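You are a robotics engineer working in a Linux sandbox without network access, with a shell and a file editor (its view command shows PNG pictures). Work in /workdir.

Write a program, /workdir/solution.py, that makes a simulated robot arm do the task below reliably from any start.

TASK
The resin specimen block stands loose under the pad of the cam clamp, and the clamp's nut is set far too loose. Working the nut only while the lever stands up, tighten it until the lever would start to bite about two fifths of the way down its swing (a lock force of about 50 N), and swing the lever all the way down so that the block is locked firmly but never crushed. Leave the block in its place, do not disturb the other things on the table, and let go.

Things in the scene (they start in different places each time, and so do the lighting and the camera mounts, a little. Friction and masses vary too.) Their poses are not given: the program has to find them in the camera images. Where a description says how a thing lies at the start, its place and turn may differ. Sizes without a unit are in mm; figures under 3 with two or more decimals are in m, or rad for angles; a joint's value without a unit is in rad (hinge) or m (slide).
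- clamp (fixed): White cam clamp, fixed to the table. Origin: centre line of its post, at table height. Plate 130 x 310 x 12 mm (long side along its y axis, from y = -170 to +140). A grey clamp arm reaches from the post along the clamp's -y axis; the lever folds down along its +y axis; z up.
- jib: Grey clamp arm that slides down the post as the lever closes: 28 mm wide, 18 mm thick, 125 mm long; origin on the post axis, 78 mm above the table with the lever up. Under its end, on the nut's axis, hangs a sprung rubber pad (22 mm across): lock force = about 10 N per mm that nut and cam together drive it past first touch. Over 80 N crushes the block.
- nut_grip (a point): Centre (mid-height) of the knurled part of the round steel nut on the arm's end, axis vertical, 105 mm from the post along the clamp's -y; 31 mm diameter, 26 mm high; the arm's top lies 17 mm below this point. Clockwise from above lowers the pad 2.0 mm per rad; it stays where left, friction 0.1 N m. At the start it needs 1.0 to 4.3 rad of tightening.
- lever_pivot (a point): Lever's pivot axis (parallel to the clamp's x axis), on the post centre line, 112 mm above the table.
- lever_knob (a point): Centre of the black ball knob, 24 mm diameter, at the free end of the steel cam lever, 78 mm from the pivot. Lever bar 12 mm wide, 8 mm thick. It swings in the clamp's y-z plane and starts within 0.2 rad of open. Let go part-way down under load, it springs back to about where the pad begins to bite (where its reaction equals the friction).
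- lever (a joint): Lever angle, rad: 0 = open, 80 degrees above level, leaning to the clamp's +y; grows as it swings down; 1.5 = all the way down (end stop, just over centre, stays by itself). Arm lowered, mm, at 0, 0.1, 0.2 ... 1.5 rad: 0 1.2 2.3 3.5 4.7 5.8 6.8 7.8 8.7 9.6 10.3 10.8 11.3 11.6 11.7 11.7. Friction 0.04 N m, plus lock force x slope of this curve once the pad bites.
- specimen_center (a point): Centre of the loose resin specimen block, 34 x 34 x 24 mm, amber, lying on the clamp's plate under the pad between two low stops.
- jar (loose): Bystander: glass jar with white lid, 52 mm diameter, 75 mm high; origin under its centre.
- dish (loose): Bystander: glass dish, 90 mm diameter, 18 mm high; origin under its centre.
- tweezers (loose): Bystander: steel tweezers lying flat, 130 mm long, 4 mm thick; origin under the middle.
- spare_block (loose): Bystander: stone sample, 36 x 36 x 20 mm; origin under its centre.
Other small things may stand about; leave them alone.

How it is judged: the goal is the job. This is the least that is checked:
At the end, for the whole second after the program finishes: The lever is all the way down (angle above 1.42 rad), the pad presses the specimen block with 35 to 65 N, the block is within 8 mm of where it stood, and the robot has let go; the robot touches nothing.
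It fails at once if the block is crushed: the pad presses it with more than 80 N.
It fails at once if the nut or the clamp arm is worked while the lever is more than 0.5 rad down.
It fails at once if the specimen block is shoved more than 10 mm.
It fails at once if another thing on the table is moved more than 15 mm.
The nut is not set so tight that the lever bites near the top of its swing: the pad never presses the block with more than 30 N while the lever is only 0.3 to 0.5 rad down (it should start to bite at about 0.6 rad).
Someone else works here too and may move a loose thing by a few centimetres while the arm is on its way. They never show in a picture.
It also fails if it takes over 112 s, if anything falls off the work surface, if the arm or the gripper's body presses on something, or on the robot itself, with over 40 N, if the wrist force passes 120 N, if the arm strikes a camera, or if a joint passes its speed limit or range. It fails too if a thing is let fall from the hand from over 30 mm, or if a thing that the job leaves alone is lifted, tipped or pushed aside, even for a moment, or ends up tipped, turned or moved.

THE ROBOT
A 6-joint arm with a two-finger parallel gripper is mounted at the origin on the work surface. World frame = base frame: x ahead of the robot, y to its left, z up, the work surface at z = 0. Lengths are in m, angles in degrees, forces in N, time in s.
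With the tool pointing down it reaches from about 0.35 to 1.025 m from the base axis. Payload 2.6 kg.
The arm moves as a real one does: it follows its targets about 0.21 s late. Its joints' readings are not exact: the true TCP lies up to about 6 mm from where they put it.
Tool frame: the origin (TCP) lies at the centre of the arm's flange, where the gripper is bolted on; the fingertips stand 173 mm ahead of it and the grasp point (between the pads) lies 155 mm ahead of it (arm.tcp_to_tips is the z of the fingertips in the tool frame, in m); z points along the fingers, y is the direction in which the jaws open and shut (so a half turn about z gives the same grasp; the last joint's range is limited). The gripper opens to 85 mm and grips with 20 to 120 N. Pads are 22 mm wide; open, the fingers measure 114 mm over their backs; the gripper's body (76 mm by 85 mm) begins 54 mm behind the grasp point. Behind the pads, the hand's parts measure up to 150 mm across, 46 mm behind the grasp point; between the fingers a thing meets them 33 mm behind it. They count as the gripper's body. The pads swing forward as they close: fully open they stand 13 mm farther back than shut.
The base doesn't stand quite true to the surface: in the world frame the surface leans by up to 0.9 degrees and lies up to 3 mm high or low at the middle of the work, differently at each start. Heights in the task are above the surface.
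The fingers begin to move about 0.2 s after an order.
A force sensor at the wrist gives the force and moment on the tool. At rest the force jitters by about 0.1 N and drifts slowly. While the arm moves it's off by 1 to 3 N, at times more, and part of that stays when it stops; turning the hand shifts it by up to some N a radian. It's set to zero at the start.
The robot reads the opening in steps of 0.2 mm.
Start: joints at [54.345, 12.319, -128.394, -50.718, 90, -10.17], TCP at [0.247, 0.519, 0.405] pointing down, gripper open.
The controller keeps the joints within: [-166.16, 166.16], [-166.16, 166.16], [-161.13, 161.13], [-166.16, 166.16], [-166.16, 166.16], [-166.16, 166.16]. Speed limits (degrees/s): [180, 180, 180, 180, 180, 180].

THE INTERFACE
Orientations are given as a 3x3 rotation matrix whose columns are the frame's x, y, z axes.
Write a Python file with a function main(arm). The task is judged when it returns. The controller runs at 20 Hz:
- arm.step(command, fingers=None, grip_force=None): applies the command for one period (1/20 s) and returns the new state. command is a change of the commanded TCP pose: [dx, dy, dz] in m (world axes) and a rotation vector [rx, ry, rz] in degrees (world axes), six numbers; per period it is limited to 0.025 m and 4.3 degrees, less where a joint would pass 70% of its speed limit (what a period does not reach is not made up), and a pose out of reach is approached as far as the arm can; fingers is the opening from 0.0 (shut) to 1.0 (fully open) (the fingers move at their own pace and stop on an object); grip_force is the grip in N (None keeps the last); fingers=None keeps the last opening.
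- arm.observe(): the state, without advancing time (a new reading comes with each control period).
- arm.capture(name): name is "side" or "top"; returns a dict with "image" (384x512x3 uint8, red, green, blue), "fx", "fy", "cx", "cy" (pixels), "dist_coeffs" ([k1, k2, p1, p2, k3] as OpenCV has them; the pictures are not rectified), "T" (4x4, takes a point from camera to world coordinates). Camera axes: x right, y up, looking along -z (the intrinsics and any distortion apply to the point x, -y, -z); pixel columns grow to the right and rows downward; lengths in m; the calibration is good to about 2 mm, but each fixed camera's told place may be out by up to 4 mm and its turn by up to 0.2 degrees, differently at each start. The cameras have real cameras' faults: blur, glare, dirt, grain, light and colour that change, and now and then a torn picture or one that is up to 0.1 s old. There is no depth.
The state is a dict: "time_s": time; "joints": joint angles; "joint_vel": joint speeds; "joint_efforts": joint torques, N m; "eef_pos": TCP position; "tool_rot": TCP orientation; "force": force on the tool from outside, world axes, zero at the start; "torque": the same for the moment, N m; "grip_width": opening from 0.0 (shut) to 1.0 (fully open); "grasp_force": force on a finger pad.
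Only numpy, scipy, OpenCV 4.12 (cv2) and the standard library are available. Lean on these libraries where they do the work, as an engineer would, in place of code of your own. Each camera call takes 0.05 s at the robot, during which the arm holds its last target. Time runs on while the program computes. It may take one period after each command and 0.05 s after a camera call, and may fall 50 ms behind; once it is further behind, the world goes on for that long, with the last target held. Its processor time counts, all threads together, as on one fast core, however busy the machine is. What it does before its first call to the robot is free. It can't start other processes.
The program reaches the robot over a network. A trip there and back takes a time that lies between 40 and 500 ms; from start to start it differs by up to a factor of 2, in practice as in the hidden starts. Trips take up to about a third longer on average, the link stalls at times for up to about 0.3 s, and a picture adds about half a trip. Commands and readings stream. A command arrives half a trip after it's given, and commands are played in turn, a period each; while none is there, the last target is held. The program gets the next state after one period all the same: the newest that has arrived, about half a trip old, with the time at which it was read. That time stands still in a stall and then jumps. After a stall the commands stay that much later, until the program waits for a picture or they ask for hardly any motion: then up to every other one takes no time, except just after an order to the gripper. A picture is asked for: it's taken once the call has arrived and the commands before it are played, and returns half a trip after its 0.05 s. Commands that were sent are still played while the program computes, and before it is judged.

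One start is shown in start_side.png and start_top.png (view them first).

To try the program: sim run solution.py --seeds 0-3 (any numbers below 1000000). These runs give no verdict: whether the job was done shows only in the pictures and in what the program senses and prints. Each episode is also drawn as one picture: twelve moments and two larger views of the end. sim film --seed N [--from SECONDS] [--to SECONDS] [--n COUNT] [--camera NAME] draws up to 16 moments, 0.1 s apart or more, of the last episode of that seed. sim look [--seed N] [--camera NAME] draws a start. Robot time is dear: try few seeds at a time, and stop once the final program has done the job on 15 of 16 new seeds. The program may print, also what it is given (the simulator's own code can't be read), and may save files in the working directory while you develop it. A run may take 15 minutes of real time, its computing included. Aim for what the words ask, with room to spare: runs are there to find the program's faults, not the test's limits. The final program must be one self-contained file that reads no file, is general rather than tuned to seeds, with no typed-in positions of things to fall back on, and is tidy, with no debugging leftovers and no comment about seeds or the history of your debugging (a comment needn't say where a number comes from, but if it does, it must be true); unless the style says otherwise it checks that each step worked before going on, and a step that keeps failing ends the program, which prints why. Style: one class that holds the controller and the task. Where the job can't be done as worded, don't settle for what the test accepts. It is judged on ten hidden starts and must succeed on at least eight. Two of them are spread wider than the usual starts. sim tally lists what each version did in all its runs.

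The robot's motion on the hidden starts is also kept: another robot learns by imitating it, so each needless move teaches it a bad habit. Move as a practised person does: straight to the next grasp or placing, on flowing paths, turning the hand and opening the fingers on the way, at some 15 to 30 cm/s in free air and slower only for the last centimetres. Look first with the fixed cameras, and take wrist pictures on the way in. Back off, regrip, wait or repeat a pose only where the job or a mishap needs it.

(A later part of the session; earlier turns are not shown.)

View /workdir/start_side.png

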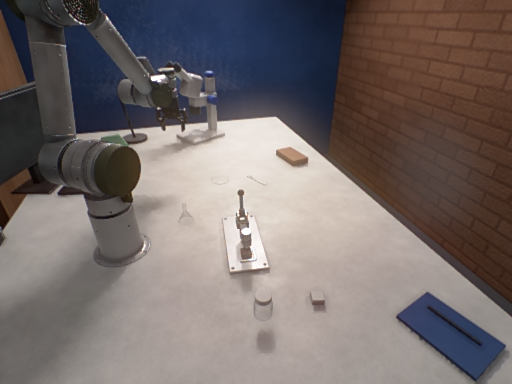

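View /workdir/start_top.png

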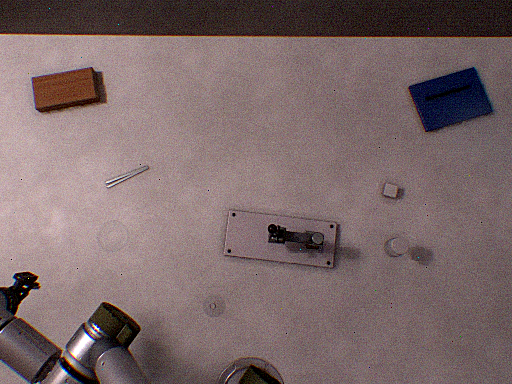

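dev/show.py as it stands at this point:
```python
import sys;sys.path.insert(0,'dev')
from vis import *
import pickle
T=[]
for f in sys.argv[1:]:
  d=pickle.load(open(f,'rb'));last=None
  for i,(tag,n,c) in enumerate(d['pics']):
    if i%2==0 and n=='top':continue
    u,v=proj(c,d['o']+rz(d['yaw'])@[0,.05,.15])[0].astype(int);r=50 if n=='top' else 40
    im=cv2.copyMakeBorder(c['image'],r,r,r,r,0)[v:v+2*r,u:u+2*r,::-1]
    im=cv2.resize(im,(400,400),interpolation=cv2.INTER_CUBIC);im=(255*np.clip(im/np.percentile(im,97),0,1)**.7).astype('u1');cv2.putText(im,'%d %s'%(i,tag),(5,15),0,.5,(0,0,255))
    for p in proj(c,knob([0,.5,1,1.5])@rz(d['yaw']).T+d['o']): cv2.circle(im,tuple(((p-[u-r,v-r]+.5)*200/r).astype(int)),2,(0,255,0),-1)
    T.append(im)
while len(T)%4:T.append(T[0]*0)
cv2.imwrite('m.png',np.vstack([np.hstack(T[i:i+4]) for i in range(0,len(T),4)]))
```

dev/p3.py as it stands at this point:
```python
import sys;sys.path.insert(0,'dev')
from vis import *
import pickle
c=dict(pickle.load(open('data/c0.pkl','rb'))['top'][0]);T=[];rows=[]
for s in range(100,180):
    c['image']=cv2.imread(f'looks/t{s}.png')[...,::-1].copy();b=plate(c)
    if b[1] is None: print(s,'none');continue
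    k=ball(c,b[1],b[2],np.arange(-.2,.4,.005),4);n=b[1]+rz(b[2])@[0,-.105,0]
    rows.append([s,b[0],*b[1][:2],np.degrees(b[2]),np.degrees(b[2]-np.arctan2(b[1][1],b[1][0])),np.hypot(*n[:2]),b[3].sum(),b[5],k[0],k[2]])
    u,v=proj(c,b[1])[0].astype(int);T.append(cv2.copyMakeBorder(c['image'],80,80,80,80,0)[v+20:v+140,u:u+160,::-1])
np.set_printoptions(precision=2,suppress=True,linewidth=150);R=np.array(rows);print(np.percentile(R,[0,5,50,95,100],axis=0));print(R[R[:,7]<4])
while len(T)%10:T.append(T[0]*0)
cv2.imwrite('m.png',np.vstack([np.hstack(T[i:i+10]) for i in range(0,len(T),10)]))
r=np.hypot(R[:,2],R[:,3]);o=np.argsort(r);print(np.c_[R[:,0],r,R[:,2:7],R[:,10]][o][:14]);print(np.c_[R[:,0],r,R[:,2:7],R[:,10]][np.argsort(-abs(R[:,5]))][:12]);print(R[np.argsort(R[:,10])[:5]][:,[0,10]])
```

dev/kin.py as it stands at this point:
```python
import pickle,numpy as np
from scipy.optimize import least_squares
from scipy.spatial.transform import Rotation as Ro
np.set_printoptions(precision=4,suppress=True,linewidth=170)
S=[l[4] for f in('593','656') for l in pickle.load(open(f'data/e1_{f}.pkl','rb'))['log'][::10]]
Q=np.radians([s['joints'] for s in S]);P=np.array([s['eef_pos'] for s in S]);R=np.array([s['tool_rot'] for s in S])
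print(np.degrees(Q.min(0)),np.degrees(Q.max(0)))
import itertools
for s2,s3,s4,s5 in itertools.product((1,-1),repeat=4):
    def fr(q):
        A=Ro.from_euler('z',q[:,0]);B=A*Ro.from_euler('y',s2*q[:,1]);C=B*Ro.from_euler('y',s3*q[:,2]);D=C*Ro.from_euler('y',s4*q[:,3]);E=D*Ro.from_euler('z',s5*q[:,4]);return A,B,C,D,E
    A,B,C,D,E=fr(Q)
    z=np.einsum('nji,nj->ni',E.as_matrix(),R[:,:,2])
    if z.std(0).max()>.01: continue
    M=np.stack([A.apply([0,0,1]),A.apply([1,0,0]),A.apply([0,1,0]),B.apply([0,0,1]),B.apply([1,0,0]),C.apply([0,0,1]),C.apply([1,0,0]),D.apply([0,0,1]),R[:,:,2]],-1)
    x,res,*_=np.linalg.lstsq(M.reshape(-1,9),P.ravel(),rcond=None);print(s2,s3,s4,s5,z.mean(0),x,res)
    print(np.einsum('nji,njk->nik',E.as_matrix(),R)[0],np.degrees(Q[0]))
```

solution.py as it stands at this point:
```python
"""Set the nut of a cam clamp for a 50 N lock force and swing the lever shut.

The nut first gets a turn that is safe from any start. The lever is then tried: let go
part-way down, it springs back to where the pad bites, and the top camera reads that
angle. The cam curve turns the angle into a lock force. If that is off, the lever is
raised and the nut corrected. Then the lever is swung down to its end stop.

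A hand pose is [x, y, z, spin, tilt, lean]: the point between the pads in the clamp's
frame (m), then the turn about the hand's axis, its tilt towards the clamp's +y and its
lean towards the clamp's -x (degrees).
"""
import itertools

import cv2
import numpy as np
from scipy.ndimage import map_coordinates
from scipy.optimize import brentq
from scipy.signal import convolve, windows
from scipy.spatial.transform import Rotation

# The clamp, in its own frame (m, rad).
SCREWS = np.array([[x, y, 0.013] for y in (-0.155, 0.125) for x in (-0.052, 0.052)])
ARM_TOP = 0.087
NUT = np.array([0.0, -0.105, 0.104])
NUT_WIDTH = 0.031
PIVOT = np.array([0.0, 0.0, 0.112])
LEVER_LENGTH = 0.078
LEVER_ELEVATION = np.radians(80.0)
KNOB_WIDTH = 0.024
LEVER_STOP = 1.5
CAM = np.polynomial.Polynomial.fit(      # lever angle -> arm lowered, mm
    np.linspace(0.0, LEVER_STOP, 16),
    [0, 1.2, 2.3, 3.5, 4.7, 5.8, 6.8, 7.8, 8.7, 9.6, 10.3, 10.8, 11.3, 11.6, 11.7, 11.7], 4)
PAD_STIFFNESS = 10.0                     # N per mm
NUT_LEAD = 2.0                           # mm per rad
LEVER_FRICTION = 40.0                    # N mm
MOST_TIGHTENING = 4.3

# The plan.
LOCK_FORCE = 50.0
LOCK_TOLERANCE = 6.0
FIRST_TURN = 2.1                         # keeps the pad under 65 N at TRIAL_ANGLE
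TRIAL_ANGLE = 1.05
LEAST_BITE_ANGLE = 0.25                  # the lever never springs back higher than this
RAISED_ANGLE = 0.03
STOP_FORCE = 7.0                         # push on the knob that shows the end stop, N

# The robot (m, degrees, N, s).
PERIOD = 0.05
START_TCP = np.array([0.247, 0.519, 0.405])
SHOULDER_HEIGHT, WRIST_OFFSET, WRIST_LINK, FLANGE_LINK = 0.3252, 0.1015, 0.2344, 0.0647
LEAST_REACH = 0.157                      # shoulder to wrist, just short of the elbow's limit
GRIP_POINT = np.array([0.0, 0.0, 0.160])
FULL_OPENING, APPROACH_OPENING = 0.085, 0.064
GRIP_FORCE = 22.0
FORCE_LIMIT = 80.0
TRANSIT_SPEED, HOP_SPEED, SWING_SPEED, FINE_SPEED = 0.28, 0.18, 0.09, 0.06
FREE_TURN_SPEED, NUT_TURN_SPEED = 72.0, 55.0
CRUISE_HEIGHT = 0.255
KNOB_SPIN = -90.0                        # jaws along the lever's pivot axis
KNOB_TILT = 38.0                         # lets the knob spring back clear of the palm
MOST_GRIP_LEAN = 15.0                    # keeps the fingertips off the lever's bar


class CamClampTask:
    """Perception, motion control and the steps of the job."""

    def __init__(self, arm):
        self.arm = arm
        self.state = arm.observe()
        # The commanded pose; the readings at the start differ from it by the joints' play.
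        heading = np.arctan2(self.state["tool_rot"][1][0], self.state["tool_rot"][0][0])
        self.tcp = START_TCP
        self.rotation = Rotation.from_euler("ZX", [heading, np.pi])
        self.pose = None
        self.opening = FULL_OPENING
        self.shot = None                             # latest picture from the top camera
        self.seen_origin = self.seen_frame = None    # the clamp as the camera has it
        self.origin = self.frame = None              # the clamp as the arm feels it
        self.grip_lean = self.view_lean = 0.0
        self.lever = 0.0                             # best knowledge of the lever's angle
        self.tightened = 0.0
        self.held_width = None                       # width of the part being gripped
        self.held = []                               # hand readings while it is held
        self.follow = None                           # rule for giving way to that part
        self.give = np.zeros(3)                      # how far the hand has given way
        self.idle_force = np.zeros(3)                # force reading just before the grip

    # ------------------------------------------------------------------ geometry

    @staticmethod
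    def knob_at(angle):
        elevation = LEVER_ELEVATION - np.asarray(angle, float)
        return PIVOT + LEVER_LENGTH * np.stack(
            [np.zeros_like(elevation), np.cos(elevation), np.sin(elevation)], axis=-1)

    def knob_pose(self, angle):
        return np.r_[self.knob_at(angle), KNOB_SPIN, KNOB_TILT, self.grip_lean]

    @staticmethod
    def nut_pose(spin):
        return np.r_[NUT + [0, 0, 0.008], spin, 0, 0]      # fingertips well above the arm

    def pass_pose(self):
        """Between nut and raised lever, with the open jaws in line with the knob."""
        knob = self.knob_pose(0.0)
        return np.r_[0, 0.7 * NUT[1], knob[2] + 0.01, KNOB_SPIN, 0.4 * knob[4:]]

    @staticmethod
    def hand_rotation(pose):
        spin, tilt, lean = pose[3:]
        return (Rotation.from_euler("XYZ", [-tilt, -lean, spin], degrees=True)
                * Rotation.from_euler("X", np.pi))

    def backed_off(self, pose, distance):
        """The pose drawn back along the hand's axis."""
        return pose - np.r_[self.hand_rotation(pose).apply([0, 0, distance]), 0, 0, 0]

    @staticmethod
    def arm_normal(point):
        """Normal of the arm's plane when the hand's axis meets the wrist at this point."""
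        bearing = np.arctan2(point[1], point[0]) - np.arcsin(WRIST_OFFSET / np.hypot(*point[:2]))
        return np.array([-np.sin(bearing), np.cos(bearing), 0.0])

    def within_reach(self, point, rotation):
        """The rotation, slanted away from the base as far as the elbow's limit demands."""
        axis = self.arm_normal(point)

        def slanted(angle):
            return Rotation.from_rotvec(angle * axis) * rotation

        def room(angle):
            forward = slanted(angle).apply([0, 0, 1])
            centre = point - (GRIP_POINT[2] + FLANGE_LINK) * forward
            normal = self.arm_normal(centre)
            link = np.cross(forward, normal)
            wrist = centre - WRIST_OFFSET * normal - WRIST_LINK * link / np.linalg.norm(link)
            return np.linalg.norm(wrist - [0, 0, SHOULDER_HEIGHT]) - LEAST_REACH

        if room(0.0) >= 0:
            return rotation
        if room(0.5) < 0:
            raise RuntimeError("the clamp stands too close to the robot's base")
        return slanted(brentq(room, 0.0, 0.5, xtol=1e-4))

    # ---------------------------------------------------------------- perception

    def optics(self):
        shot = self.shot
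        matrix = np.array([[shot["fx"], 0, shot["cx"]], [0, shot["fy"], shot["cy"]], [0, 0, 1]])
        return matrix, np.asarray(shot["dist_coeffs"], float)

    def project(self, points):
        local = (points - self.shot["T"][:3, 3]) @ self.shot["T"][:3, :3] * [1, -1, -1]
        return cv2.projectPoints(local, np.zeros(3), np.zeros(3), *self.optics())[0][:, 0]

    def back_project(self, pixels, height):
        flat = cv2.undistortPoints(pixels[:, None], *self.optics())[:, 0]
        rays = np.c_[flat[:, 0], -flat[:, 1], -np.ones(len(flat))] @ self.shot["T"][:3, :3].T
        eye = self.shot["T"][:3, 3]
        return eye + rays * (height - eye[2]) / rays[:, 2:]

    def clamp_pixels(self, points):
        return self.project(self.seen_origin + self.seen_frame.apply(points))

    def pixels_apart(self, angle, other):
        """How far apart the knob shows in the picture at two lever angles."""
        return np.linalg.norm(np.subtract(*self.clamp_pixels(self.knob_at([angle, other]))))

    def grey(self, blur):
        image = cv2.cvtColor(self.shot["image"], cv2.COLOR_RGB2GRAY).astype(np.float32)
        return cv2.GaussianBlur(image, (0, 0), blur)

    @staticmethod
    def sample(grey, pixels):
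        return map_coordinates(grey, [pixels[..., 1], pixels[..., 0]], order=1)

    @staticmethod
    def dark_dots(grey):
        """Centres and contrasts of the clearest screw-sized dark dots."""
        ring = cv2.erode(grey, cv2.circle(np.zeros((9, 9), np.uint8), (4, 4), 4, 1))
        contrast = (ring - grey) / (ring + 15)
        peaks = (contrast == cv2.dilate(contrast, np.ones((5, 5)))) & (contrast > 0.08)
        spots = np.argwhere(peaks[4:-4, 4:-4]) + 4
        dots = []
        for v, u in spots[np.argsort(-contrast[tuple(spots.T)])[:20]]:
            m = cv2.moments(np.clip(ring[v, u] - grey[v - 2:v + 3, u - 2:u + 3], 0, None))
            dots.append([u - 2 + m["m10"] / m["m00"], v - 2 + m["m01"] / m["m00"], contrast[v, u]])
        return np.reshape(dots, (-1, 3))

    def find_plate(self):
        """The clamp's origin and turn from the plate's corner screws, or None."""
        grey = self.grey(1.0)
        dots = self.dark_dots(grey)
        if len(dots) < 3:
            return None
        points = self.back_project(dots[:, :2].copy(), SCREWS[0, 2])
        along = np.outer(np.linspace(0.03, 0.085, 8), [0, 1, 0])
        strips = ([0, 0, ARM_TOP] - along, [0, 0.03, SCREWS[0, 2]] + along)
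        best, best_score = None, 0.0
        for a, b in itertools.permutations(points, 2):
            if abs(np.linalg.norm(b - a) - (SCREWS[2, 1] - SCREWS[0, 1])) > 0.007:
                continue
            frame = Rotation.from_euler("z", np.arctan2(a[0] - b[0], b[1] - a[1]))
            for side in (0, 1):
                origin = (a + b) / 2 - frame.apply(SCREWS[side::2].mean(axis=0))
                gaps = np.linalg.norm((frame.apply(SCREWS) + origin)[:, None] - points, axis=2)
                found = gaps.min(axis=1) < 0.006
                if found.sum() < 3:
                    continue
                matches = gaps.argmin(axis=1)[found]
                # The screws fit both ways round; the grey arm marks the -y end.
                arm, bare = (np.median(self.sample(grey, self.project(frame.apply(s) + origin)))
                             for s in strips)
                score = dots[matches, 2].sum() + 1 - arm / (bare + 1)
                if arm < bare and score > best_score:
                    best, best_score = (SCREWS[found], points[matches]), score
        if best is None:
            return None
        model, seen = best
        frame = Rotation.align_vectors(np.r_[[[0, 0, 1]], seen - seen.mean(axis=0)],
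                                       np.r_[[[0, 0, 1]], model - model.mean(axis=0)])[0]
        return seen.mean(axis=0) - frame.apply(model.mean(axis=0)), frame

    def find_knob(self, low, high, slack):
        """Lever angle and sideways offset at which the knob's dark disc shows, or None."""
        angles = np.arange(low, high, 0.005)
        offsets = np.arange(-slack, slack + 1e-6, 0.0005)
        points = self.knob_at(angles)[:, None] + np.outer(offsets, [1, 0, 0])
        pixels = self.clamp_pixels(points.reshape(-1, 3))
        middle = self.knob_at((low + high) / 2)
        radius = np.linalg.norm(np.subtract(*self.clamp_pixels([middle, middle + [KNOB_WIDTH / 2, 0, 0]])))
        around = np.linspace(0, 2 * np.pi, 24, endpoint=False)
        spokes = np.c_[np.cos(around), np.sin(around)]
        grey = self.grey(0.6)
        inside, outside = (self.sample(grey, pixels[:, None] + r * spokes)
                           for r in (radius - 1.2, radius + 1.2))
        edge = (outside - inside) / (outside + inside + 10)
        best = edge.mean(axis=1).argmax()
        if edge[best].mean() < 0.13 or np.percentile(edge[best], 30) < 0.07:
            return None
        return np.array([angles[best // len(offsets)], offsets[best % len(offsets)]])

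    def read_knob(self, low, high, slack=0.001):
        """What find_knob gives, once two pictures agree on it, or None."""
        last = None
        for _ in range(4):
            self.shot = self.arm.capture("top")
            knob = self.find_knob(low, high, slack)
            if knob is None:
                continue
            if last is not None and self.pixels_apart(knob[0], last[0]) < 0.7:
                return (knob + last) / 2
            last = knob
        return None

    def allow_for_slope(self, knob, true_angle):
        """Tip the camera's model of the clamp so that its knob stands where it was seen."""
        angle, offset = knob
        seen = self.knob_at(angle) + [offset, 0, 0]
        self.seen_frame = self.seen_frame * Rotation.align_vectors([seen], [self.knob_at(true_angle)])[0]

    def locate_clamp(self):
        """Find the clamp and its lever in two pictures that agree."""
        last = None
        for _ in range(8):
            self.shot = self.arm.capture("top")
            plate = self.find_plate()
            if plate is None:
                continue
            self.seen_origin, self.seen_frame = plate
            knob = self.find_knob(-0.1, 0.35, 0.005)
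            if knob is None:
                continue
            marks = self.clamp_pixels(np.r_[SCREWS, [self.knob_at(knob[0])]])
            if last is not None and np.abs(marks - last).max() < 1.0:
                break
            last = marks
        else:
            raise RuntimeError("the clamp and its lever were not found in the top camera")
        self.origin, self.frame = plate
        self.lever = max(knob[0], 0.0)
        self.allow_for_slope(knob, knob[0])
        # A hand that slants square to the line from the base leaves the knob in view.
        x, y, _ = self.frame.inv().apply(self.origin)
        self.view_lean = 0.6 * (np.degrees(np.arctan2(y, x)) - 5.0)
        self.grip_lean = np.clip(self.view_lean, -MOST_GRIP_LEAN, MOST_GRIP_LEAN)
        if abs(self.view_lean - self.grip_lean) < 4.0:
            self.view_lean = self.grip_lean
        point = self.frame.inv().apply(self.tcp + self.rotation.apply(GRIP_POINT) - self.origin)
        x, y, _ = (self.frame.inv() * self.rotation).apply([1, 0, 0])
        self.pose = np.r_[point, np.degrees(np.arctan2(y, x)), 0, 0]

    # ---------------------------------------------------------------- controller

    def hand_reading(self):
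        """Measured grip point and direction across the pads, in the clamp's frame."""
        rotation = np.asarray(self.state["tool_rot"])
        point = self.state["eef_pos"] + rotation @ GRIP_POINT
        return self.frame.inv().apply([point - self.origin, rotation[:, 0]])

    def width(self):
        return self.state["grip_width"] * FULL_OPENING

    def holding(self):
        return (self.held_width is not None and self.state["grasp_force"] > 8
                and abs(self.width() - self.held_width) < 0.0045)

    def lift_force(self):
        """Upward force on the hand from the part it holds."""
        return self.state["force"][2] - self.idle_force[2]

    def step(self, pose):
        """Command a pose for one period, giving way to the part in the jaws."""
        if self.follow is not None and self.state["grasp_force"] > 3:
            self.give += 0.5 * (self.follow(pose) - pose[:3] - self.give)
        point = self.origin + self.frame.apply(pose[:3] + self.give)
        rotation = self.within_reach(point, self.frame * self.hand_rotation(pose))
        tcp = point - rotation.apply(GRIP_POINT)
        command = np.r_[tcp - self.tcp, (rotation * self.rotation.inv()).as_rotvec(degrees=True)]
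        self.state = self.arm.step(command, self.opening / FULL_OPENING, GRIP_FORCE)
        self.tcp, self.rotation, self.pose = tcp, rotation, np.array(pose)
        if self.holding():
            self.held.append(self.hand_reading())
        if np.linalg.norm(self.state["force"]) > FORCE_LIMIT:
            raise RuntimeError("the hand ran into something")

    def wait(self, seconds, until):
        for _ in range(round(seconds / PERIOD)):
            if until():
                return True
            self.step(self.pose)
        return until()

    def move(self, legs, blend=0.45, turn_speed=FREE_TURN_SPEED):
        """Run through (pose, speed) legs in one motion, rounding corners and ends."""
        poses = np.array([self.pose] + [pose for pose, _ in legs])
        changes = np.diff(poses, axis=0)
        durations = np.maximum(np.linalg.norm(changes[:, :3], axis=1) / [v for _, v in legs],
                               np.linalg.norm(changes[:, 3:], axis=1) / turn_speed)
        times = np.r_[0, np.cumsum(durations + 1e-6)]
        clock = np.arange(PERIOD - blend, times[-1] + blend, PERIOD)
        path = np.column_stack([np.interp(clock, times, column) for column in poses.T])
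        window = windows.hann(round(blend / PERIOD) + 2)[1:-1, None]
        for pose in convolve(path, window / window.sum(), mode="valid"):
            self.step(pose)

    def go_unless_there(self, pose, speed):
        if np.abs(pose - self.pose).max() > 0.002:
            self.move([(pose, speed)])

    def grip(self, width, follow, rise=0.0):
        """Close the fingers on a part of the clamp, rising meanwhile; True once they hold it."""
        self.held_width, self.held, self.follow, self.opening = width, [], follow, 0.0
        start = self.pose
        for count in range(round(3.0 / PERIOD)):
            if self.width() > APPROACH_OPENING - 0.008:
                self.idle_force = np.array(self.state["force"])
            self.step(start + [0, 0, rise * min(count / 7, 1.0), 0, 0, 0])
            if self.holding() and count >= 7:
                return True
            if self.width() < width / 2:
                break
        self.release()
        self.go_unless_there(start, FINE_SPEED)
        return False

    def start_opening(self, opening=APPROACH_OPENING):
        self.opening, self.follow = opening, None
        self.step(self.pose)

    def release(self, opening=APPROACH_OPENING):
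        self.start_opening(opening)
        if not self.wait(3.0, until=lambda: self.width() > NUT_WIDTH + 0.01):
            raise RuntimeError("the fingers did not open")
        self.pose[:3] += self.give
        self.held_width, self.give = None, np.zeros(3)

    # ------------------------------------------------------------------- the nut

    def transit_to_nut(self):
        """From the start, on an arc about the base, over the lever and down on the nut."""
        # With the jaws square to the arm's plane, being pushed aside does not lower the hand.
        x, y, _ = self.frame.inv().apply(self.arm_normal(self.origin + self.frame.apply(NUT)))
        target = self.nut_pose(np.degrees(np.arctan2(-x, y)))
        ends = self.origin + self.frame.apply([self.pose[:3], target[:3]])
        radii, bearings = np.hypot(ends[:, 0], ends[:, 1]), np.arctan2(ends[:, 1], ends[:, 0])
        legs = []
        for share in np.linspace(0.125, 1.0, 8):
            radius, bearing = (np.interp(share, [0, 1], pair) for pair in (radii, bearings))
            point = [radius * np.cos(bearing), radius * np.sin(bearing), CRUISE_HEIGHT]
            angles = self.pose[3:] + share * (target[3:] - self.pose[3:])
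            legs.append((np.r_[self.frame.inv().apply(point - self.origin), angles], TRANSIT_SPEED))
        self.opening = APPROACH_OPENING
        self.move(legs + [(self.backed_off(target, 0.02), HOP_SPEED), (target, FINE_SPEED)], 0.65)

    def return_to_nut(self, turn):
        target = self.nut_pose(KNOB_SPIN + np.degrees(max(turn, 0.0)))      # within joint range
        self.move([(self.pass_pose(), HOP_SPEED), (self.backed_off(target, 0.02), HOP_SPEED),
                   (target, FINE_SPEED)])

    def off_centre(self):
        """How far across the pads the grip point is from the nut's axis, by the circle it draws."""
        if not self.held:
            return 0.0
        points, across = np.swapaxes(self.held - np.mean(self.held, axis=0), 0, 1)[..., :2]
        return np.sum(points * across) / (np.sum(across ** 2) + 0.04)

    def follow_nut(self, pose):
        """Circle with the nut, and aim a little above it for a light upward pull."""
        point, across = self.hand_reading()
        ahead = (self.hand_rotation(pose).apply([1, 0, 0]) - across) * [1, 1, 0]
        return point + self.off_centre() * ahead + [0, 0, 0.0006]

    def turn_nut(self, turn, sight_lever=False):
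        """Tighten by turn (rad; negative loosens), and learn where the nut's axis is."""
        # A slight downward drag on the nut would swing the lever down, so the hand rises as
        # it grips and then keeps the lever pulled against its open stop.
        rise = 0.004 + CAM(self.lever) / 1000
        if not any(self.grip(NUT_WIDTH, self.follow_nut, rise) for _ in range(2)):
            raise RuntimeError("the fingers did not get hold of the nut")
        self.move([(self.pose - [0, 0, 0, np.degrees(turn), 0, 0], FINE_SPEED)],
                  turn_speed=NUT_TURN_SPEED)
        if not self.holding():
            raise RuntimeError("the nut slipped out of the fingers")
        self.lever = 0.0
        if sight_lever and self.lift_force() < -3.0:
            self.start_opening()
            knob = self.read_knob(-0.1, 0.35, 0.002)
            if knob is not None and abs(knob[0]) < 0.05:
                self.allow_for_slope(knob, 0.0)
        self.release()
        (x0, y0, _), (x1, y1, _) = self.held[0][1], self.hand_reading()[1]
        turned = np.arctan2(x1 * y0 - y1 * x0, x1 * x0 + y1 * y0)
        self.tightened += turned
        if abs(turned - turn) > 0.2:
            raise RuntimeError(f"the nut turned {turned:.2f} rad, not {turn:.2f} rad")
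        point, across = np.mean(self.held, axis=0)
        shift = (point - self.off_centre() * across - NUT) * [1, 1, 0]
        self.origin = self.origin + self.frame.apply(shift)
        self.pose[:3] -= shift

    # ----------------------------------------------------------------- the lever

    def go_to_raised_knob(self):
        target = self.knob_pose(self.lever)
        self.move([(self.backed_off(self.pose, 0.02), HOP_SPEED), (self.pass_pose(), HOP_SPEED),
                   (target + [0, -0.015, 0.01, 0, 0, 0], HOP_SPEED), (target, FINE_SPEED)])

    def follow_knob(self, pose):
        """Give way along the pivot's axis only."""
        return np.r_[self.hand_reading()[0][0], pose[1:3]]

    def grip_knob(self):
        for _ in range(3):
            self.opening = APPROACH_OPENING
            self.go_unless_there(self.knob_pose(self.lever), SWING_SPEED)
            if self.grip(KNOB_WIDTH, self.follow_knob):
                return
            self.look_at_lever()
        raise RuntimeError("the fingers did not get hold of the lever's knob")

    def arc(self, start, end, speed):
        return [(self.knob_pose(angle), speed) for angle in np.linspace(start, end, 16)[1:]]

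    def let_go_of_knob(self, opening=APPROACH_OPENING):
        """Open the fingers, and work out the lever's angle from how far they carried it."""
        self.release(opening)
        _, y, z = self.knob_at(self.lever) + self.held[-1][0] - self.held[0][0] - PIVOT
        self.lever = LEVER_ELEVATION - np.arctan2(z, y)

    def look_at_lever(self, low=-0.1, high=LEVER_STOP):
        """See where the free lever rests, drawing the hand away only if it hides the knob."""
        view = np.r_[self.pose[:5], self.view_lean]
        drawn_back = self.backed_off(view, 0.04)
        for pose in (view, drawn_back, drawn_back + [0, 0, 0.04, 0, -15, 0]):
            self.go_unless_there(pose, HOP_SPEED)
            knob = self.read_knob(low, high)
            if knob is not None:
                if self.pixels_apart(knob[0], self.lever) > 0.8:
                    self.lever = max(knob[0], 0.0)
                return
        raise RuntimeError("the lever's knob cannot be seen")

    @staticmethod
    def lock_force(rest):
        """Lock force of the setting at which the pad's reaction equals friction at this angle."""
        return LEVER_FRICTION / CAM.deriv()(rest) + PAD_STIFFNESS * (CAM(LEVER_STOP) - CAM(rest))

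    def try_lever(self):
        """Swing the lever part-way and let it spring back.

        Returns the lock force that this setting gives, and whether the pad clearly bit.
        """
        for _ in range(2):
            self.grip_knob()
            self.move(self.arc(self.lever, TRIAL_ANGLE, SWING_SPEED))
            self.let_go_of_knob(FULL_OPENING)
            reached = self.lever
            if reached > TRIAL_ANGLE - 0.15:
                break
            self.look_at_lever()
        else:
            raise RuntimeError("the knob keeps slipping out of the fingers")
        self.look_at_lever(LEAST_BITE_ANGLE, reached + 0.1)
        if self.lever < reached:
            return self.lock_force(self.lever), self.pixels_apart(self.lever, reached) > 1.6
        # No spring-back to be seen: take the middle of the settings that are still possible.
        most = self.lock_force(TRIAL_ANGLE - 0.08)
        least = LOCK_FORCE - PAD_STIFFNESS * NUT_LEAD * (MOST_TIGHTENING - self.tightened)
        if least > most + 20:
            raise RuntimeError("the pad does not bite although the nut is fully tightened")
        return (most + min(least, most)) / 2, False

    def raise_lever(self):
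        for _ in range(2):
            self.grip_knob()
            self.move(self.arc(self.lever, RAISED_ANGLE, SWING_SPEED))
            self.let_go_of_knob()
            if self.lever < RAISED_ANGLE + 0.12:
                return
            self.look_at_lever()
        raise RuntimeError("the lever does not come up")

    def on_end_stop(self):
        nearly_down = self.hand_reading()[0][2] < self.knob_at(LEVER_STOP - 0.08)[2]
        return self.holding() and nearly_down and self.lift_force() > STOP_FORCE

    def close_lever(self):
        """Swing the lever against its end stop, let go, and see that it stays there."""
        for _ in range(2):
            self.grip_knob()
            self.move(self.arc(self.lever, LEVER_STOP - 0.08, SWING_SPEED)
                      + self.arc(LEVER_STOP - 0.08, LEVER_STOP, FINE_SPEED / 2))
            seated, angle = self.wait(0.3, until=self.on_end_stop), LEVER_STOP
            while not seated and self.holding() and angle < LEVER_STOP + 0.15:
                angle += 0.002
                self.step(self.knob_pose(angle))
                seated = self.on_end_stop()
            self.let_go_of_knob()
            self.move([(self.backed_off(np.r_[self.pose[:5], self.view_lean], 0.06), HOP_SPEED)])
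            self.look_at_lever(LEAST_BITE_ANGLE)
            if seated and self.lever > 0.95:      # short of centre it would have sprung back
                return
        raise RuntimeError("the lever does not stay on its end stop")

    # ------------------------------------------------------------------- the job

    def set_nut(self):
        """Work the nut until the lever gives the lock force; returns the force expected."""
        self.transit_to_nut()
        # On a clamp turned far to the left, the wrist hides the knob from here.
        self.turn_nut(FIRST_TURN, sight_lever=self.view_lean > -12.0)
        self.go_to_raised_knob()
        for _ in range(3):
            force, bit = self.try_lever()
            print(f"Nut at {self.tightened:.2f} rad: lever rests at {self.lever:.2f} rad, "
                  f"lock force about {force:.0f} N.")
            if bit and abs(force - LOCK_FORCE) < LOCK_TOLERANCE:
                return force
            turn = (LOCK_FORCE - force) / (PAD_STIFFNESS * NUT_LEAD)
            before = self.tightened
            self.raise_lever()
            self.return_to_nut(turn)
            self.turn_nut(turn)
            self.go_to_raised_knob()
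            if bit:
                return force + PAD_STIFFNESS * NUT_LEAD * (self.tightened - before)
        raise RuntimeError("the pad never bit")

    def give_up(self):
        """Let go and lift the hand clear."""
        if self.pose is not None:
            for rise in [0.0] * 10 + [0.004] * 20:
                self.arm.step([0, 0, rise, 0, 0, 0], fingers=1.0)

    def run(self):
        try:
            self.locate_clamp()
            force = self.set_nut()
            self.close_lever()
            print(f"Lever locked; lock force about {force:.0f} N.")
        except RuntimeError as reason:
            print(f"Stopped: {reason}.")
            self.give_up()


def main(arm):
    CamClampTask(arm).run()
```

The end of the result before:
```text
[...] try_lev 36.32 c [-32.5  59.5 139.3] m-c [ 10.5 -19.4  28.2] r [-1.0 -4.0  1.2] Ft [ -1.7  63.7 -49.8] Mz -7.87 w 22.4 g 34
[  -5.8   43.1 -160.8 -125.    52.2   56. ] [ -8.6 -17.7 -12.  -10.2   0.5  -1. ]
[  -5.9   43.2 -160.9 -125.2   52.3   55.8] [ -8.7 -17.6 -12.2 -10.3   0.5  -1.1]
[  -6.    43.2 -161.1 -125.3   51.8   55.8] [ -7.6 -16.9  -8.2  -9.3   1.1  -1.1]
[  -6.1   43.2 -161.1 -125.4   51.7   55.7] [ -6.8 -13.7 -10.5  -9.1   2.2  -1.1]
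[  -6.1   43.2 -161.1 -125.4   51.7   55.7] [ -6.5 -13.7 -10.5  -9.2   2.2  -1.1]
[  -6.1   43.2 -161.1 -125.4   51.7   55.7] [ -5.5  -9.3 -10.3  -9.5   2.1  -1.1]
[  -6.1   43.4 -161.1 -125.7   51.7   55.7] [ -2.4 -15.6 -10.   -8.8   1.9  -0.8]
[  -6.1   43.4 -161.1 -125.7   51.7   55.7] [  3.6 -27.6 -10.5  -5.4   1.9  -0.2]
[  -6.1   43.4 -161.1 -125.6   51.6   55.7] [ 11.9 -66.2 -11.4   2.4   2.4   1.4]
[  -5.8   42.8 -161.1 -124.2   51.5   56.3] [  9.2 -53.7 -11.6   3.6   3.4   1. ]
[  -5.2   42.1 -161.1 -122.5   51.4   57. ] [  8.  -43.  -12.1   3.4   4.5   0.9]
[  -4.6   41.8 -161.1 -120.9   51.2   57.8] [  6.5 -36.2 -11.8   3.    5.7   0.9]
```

```bash
cd /workdir; cat > dev/edge.py <<'E'
import sys,pickle,re;sys.path.insert(0,'.')
src=open('solution.py').read().replace("        if edge[best].mean() <","        self.dbg=np.r_[edge[best].mean(),np.percentile(edge[best],[15,30,50])]\n        if edge[best].mean() <");exec(src)
np.set_printoptions(precision=2,suppress=True,linewidth=170)
class A:
    def __init__(s,p): s.p=iter(p)
    def observe(s): return pickle.load(open('data/c0.pkl','rb'))['s'][0]
    def capture(s,n): return next(s.p)
for f in sys.argv[1:]:
    d=pickle.load(open(f,'rb'));P=[c for t,n,c in d['pics'] if n=='top'];t=CamClampTask(A(P));t.locate_clamp();print(f,t.dbg)
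    if 'sf' in d: t.seen_frame=Rotation.from_rotvec(d['sf'])
    for t.shot in P[2::2]: print('   ',t.find_knob(-.1,1.5,.001),t.dbg)
E
python3 dev/edge.py data/r_423_-109.pkl data/r_472_-154.pkl data/r_592_-71.pkl data/r_494_42.pkl; python3 dev/show.py data/r_423_-109.pkl data/r_472_-154.pkl data/r_592_-71.pkl
```

View /workdir/m.png

```text
data/r_423_-109.pkl [0.48 0.31 0.34 0.46]
    [0.99 0.  ] [0.68 0.62 0.66 0.68]
    [0.32 0.  ] [0.47 0.27 0.31 0.45]
    [0.7 0. ] [0.41 0.07 0.23 0.44]
    [0.34 0.  ] [0.72 0.64 0.7  0.75]
data/r_472_-154.pkl [0.29 0.09 0.13 0.36]
    [0. 0.] [0.28 0.04 0.1  0.29]
    [ 1.03 -0.  ] [0.49 0.38 0.41 0.55]
    [ 0.59 -0.  ] [0.42 0.32 0.35 0.46]
    [ 1.48 -0.  ] [0.39 0.33 0.35 0.43]
data/r_592_-71.pkl [0.68 0.53 0.64 0.72]
    [0. 0.] [0.69 0.54 0.65 0.72]
    [ 0.49 -0.  ] [0.61 0.58 0.6  0.64]
    [1.5 0. ] [0.59 0.51 0.55 0.63]
data/r_494_42.pkl [0.74 0.68 0.73 0.76]
    [0. 0.] [0.75 0.61 0.74 0.77]
    [0.67 0.  ] [0.75 0.73 0.77 0.78]
    [1.49 0.  ] [0.62 0.49 0.63 0.66]
```

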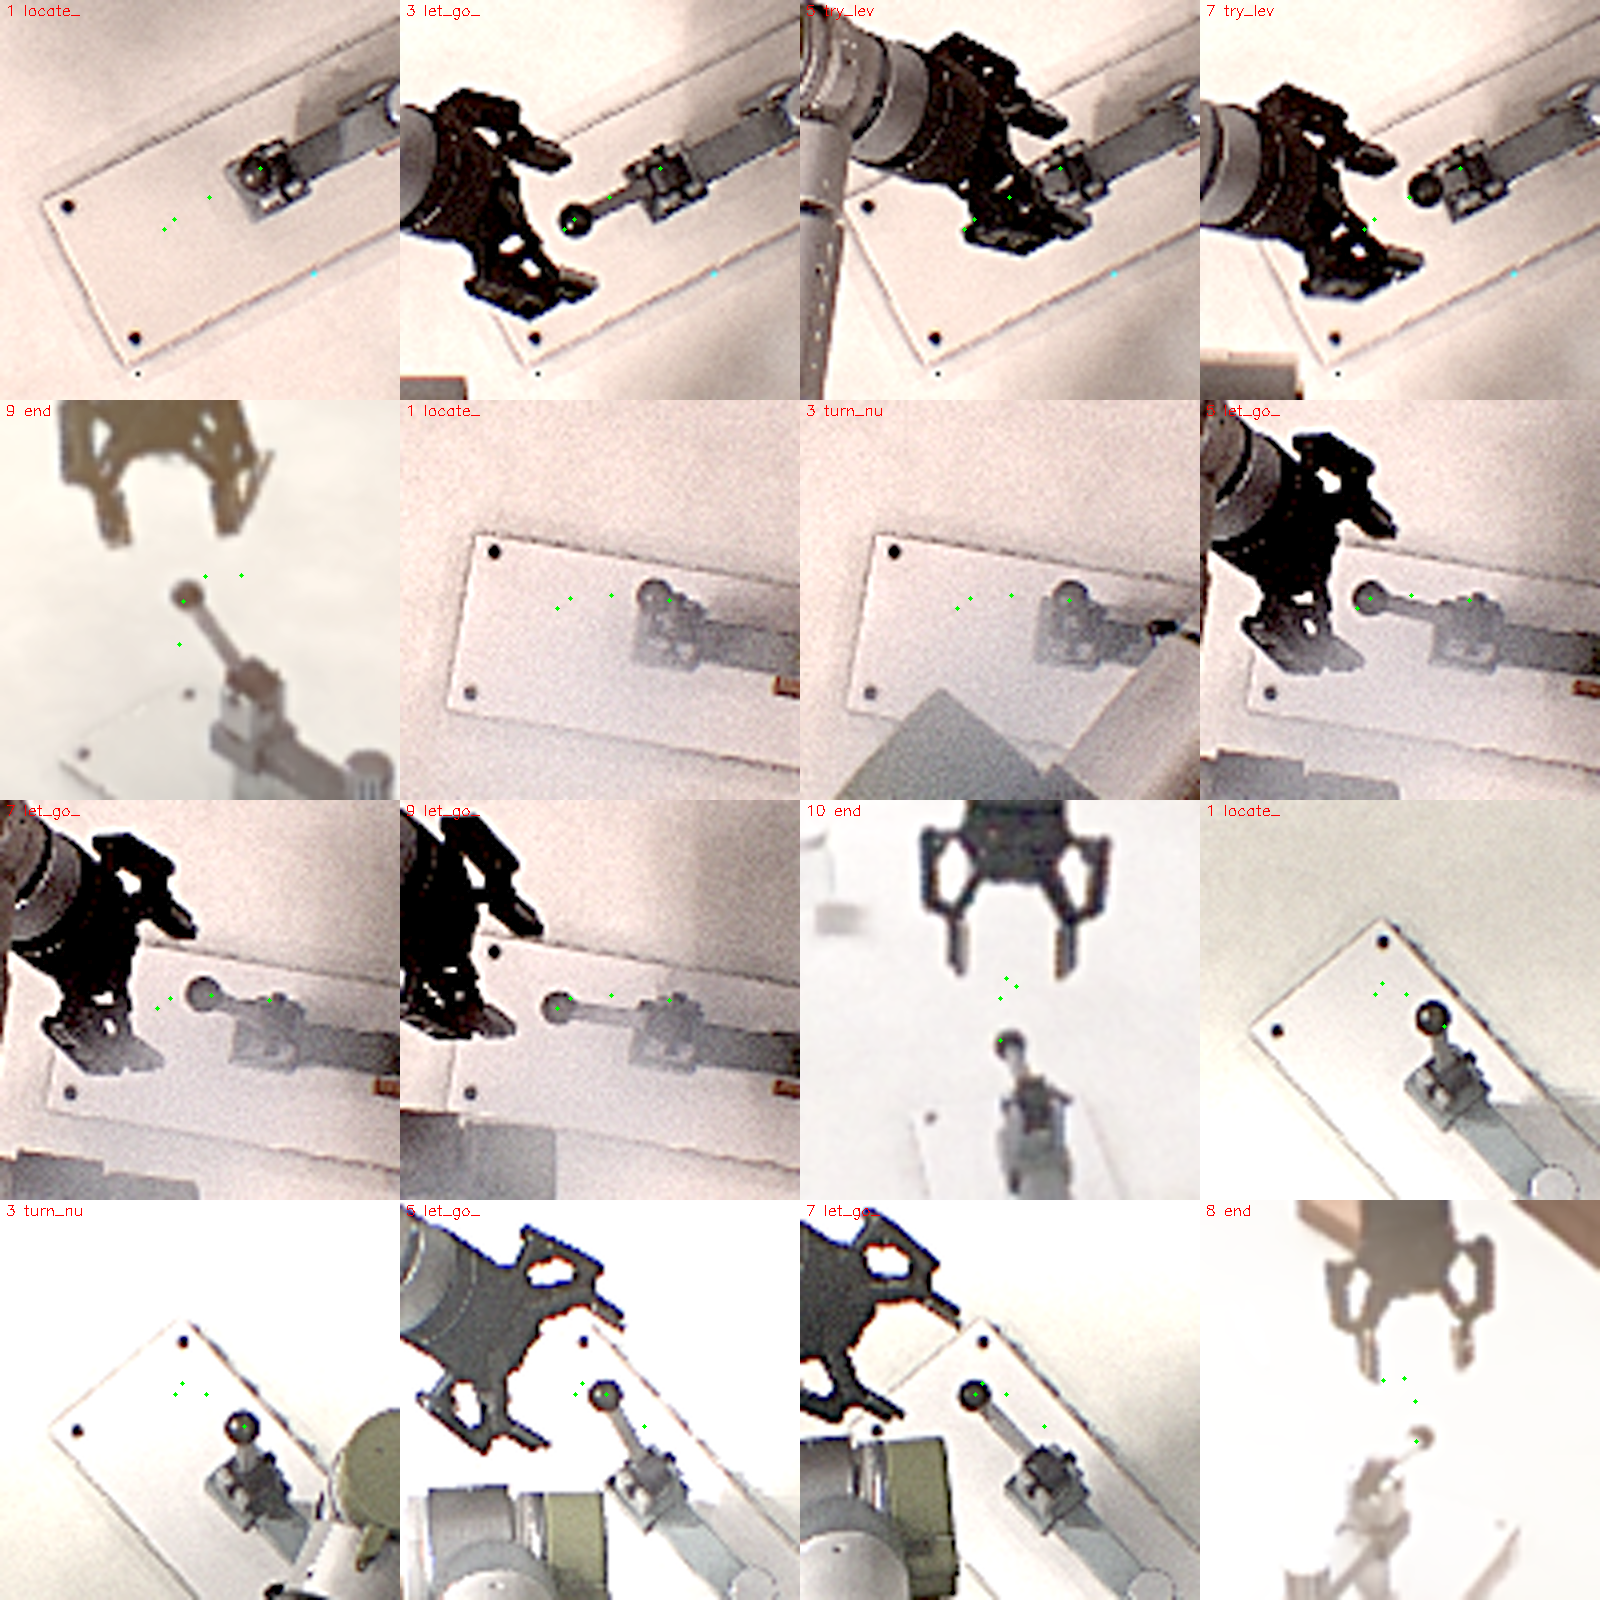

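```bash
cd /workdir; python3 - <<'E'
s=open('solution.py').read()
def rep(a,b):
    global s
    assert s.count(a)==1,a
    s=s.replace(a,b)
def block(a,b,new):
    global s
    i=s.index(a);j=s.index(b,i);s=s[:i]+new+s[j:]
rep("LEAST_REACH = 0.157 ","LEAST_REACH = 0.160 ")
rep("STOP_FORCE = 7.0 ","NUT_PULL = 10.0                          # lift on the nut that holds the lever open, N\nSTOP_FORCE = 7.0 ")
rep("FREE_TURN_SPEED, NUT_TURN_SPEED = 72.0, 55.0","FREE_TURN_SPEED, NUT_TURN_SPEED, SHOULDER_SPEED = 72.0, 55.0, 55.0")
block("    def within_reach","    # ---------------------------------------------------------------- perception",'''    def reach(self, point, rotation):
        """Vector from the shoulder to the first wrist joint for a hand pose in the world."""
        forward = rotation.apply([0, 0, 1])
        centre = point - (GRIP_POINT[2] + FLANGE_LINK) * forward
        normal = self.arm_normal(centre)
        link = np.cross(forward, normal)
        wrist = centre - WRIST_OFFSET * normal - WRIST_LINK * link / np.linalg.norm(link)
        return wrist - [0, 0, SHOULDER_HEIGHT]

    def in_world(self, pose):
        """Grip point and rotation, the hand slanted outward if the elbow's limit demands it."""
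        point = self.origin + self.frame.apply(pose[:3] + self.give)
        rotation = self.frame * self.hand_rotation(pose)

        def slanted(angle):
            return Rotation.from_rotvec(angle * self.arm_normal(point)) * rotation

        def room(angle):
            return np.linalg.norm(self.reach(point, slanted(angle))) - LEAST_REACH

        if room(0.0) >= 0:
            return point, rotation
        if room(0.6) < 0:
            raise RuntimeError("the clamp stands too close to the robot's base")
        return point, slanted(brentq(room, 0.0, 0.6, xtol=1e-4))

''')
rep("""        point = self.origin + self.frame.apply(pose[:3] + self.give)
        rotation = self.within_reach(point, self.frame * self.hand_rotation(pose))
""","""        point, rotation = self.in_world(pose)
""")
block("        durations = np.maximum(","        times = np.r_",'''        reaches = np.array([self.reach(*self.in_world(pose)) for pose in poses])
        swings = np.linalg.norm(np.diff(reaches, axis=0), axis=1) / np.linalg.norm(reaches[1:], axis=1)
        durations = np.max([np.linalg.norm(changes[:, :3], axis=1) / [speed for _, speed in legs],
                            np.linalg.norm(changes[:, 3:], axis=1) / turn_speed,
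                            np.degrees(swings) / SHOULDER_SPEED], axis=0)
''')
block("        edge = (outside - inside)","    def read_knob",'''        edge = (outside - inside) / (outside + inside + np.percentile(outside, 95) / 2)
        best = edge.mean(axis=1).argmax()
        angle, offset = angles[best // len(offsets)], offsets[best % len(offsets)]
        # Lowered, the knob shows all round against the plate; raised, it may merge with the post.
        contrast, roundness = edge[best].mean(), np.percentile(edge[best], 25) / edge[best].mean()
        if contrast < 0.08 or roundness < (0.5 if angle > 0.35 else 0.05):
            return None
        return np.array([angle, offset])

''')
block("    def follow_nut","    def turn_nut",'''    def follow_nut(self, pose):
        """Circle with the nut, and keep up a light upward pull on it."""
        point, across = self.hand_reading()
        ahead = point + self.off_centre() * (self.hand_rotation(pose).apply([1, 0, 0]) - across)
        return np.r_[ahead[:2], pose[2] + self.give[2] + 1.2e-5 * (NUT_PULL + self.lift_force())]

''')
rep("self.lift_force() < -3.0","self.lift_force() < -NUT_PULL / 2")
rep("""        drawn_back = self.backed_off(view, 0.04)
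        for pose in (view, drawn_back, drawn_back + [0, 0, 0.04, 0, -15, 0]):
            self.go_unless_there(pose, HOP_SPEED)
""","""        for distance in (0.0, 0.05, 0.11):
            self.go_unless_there(self.backed_off(view, distance), HOP_SPEED)
""")
open('solution.py','w').write(s)
E
sed -i 's/^src=.*/src=open("solution.py").read().replace("        if contrast < 0.08","        self.dbg=np.r_[angle,contrast,roundness]\\n        if contrast < 0.08");exec(src)/' dev/edge.py
python3 dev/edge.py data/r_423_-109.pkl data/r_472_-154.pkl data/r_592_-71.pkl data/e1_593.pkl 2>&1 | head -24
cat > dev/edge2.py <<'E'
import sys;sys.argv=sys.argv[:1];exec(open('dev/edge.py').read())
c=dict(pickle.load(open('data/c0.pkl','rb'))['top'][0]);R=[]
for s in range(100,180):
    c['image']=cv2.imread(f'looks/t{s}.png')[...,::-1].copy();t=CamClampTask(A([c]*9))
    try:t.locate_clamp()
    except RuntimeError: print('FAIL',s)
    R.append(t.dbg)
print(np.percentile(R,[0,5,50,100],axis=0))
for f in('593','656'):
    d=pickle.load(open(f'data/e1_{f}.pkl','rb'));P=[c for t,n,c in d['pics'] if n=='top'];t=CamClampTask(A([P[0]]*3));t.locate_clamp()
    for t.shot in P[2:]: print('   ',t.find_knob(-.1,1.5,.001),t.dbg)
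E
python3 dev/edge2.py
```

```text
data/r_423_-109.pkl [0.07 0.27 0.78]
    [0.99 0.  ] [0.99 0.47 0.98]
    [0.32 0.  ] [0.32 0.23 0.32]
    None [0.72 0.17 0.06]
    [0.33 0.  ] [0.33 0.46 0.77]
data/r_472_-154.pkl [0.12 0.22 0.38]
    [0. 0.] [0.   0.21 0.27]
    [ 1.03 -0.  ] [1.03 0.37 0.83]
    [ 0.59 -0.  ] [0.59 0.32 0.82]
    [ 1.48 -0.  ] [1.48 0.3  0.88]
data/r_592_-71.pkl [0.12 0.47 0.92]
    [0. 0.] [0.   0.48 0.89]
    [ 0.49 -0.  ] [0.49 0.44 0.99]
    [1.5 0. ] [1.5  0.42 0.94]
data/e1_593.pkl [0.17 0.4  0.81]
    [0.24 0.  ] [0.24 0.48 0.93]
    [0.75 0.  ] [0.75 0.35 0.63]
    None [ 0.73  0.05 -0.42]
    [0.73 0.  ] [0.73 0.37 0.84]
[[-0.03  0.23  0.27]
 [-0.02  0.33  0.52]
 [ 0.09  0.49  0.88]
 [ 0.22  0.56  1.05]]
    [0.24 0.  ] [0.24 0.48 0.94]
    [1.03 0.  ] [1.03 0.2  0.6 ]
    [0.75 0.  ] [0.75 0.35 0.63]
    [0.74 0.  ] [0.74 0.4  0.87]
    None [ 0.73  0.05 -0.42]
    [0.73 0.  ] [0.73 0.37 0.82]
    [0.74 0.  ] [0.74 0.37 0.84]
    [0.03 0.  ] [0.03 0.48 0.87]
    [0.97 0.  ] [0.97 0.28 0.75]
    [ 0.7 -0. ] [0.7  0.45 0.84]
    [ 0.7 -0. ] [0.7  0.43 0.88]
    None [0.68 0.23 0.11]
    [ 0.69 -0.  ] [0.69 0.44 0.85]
    [ 0.69 -0.  ] [0.69 0.42 0.82]
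```

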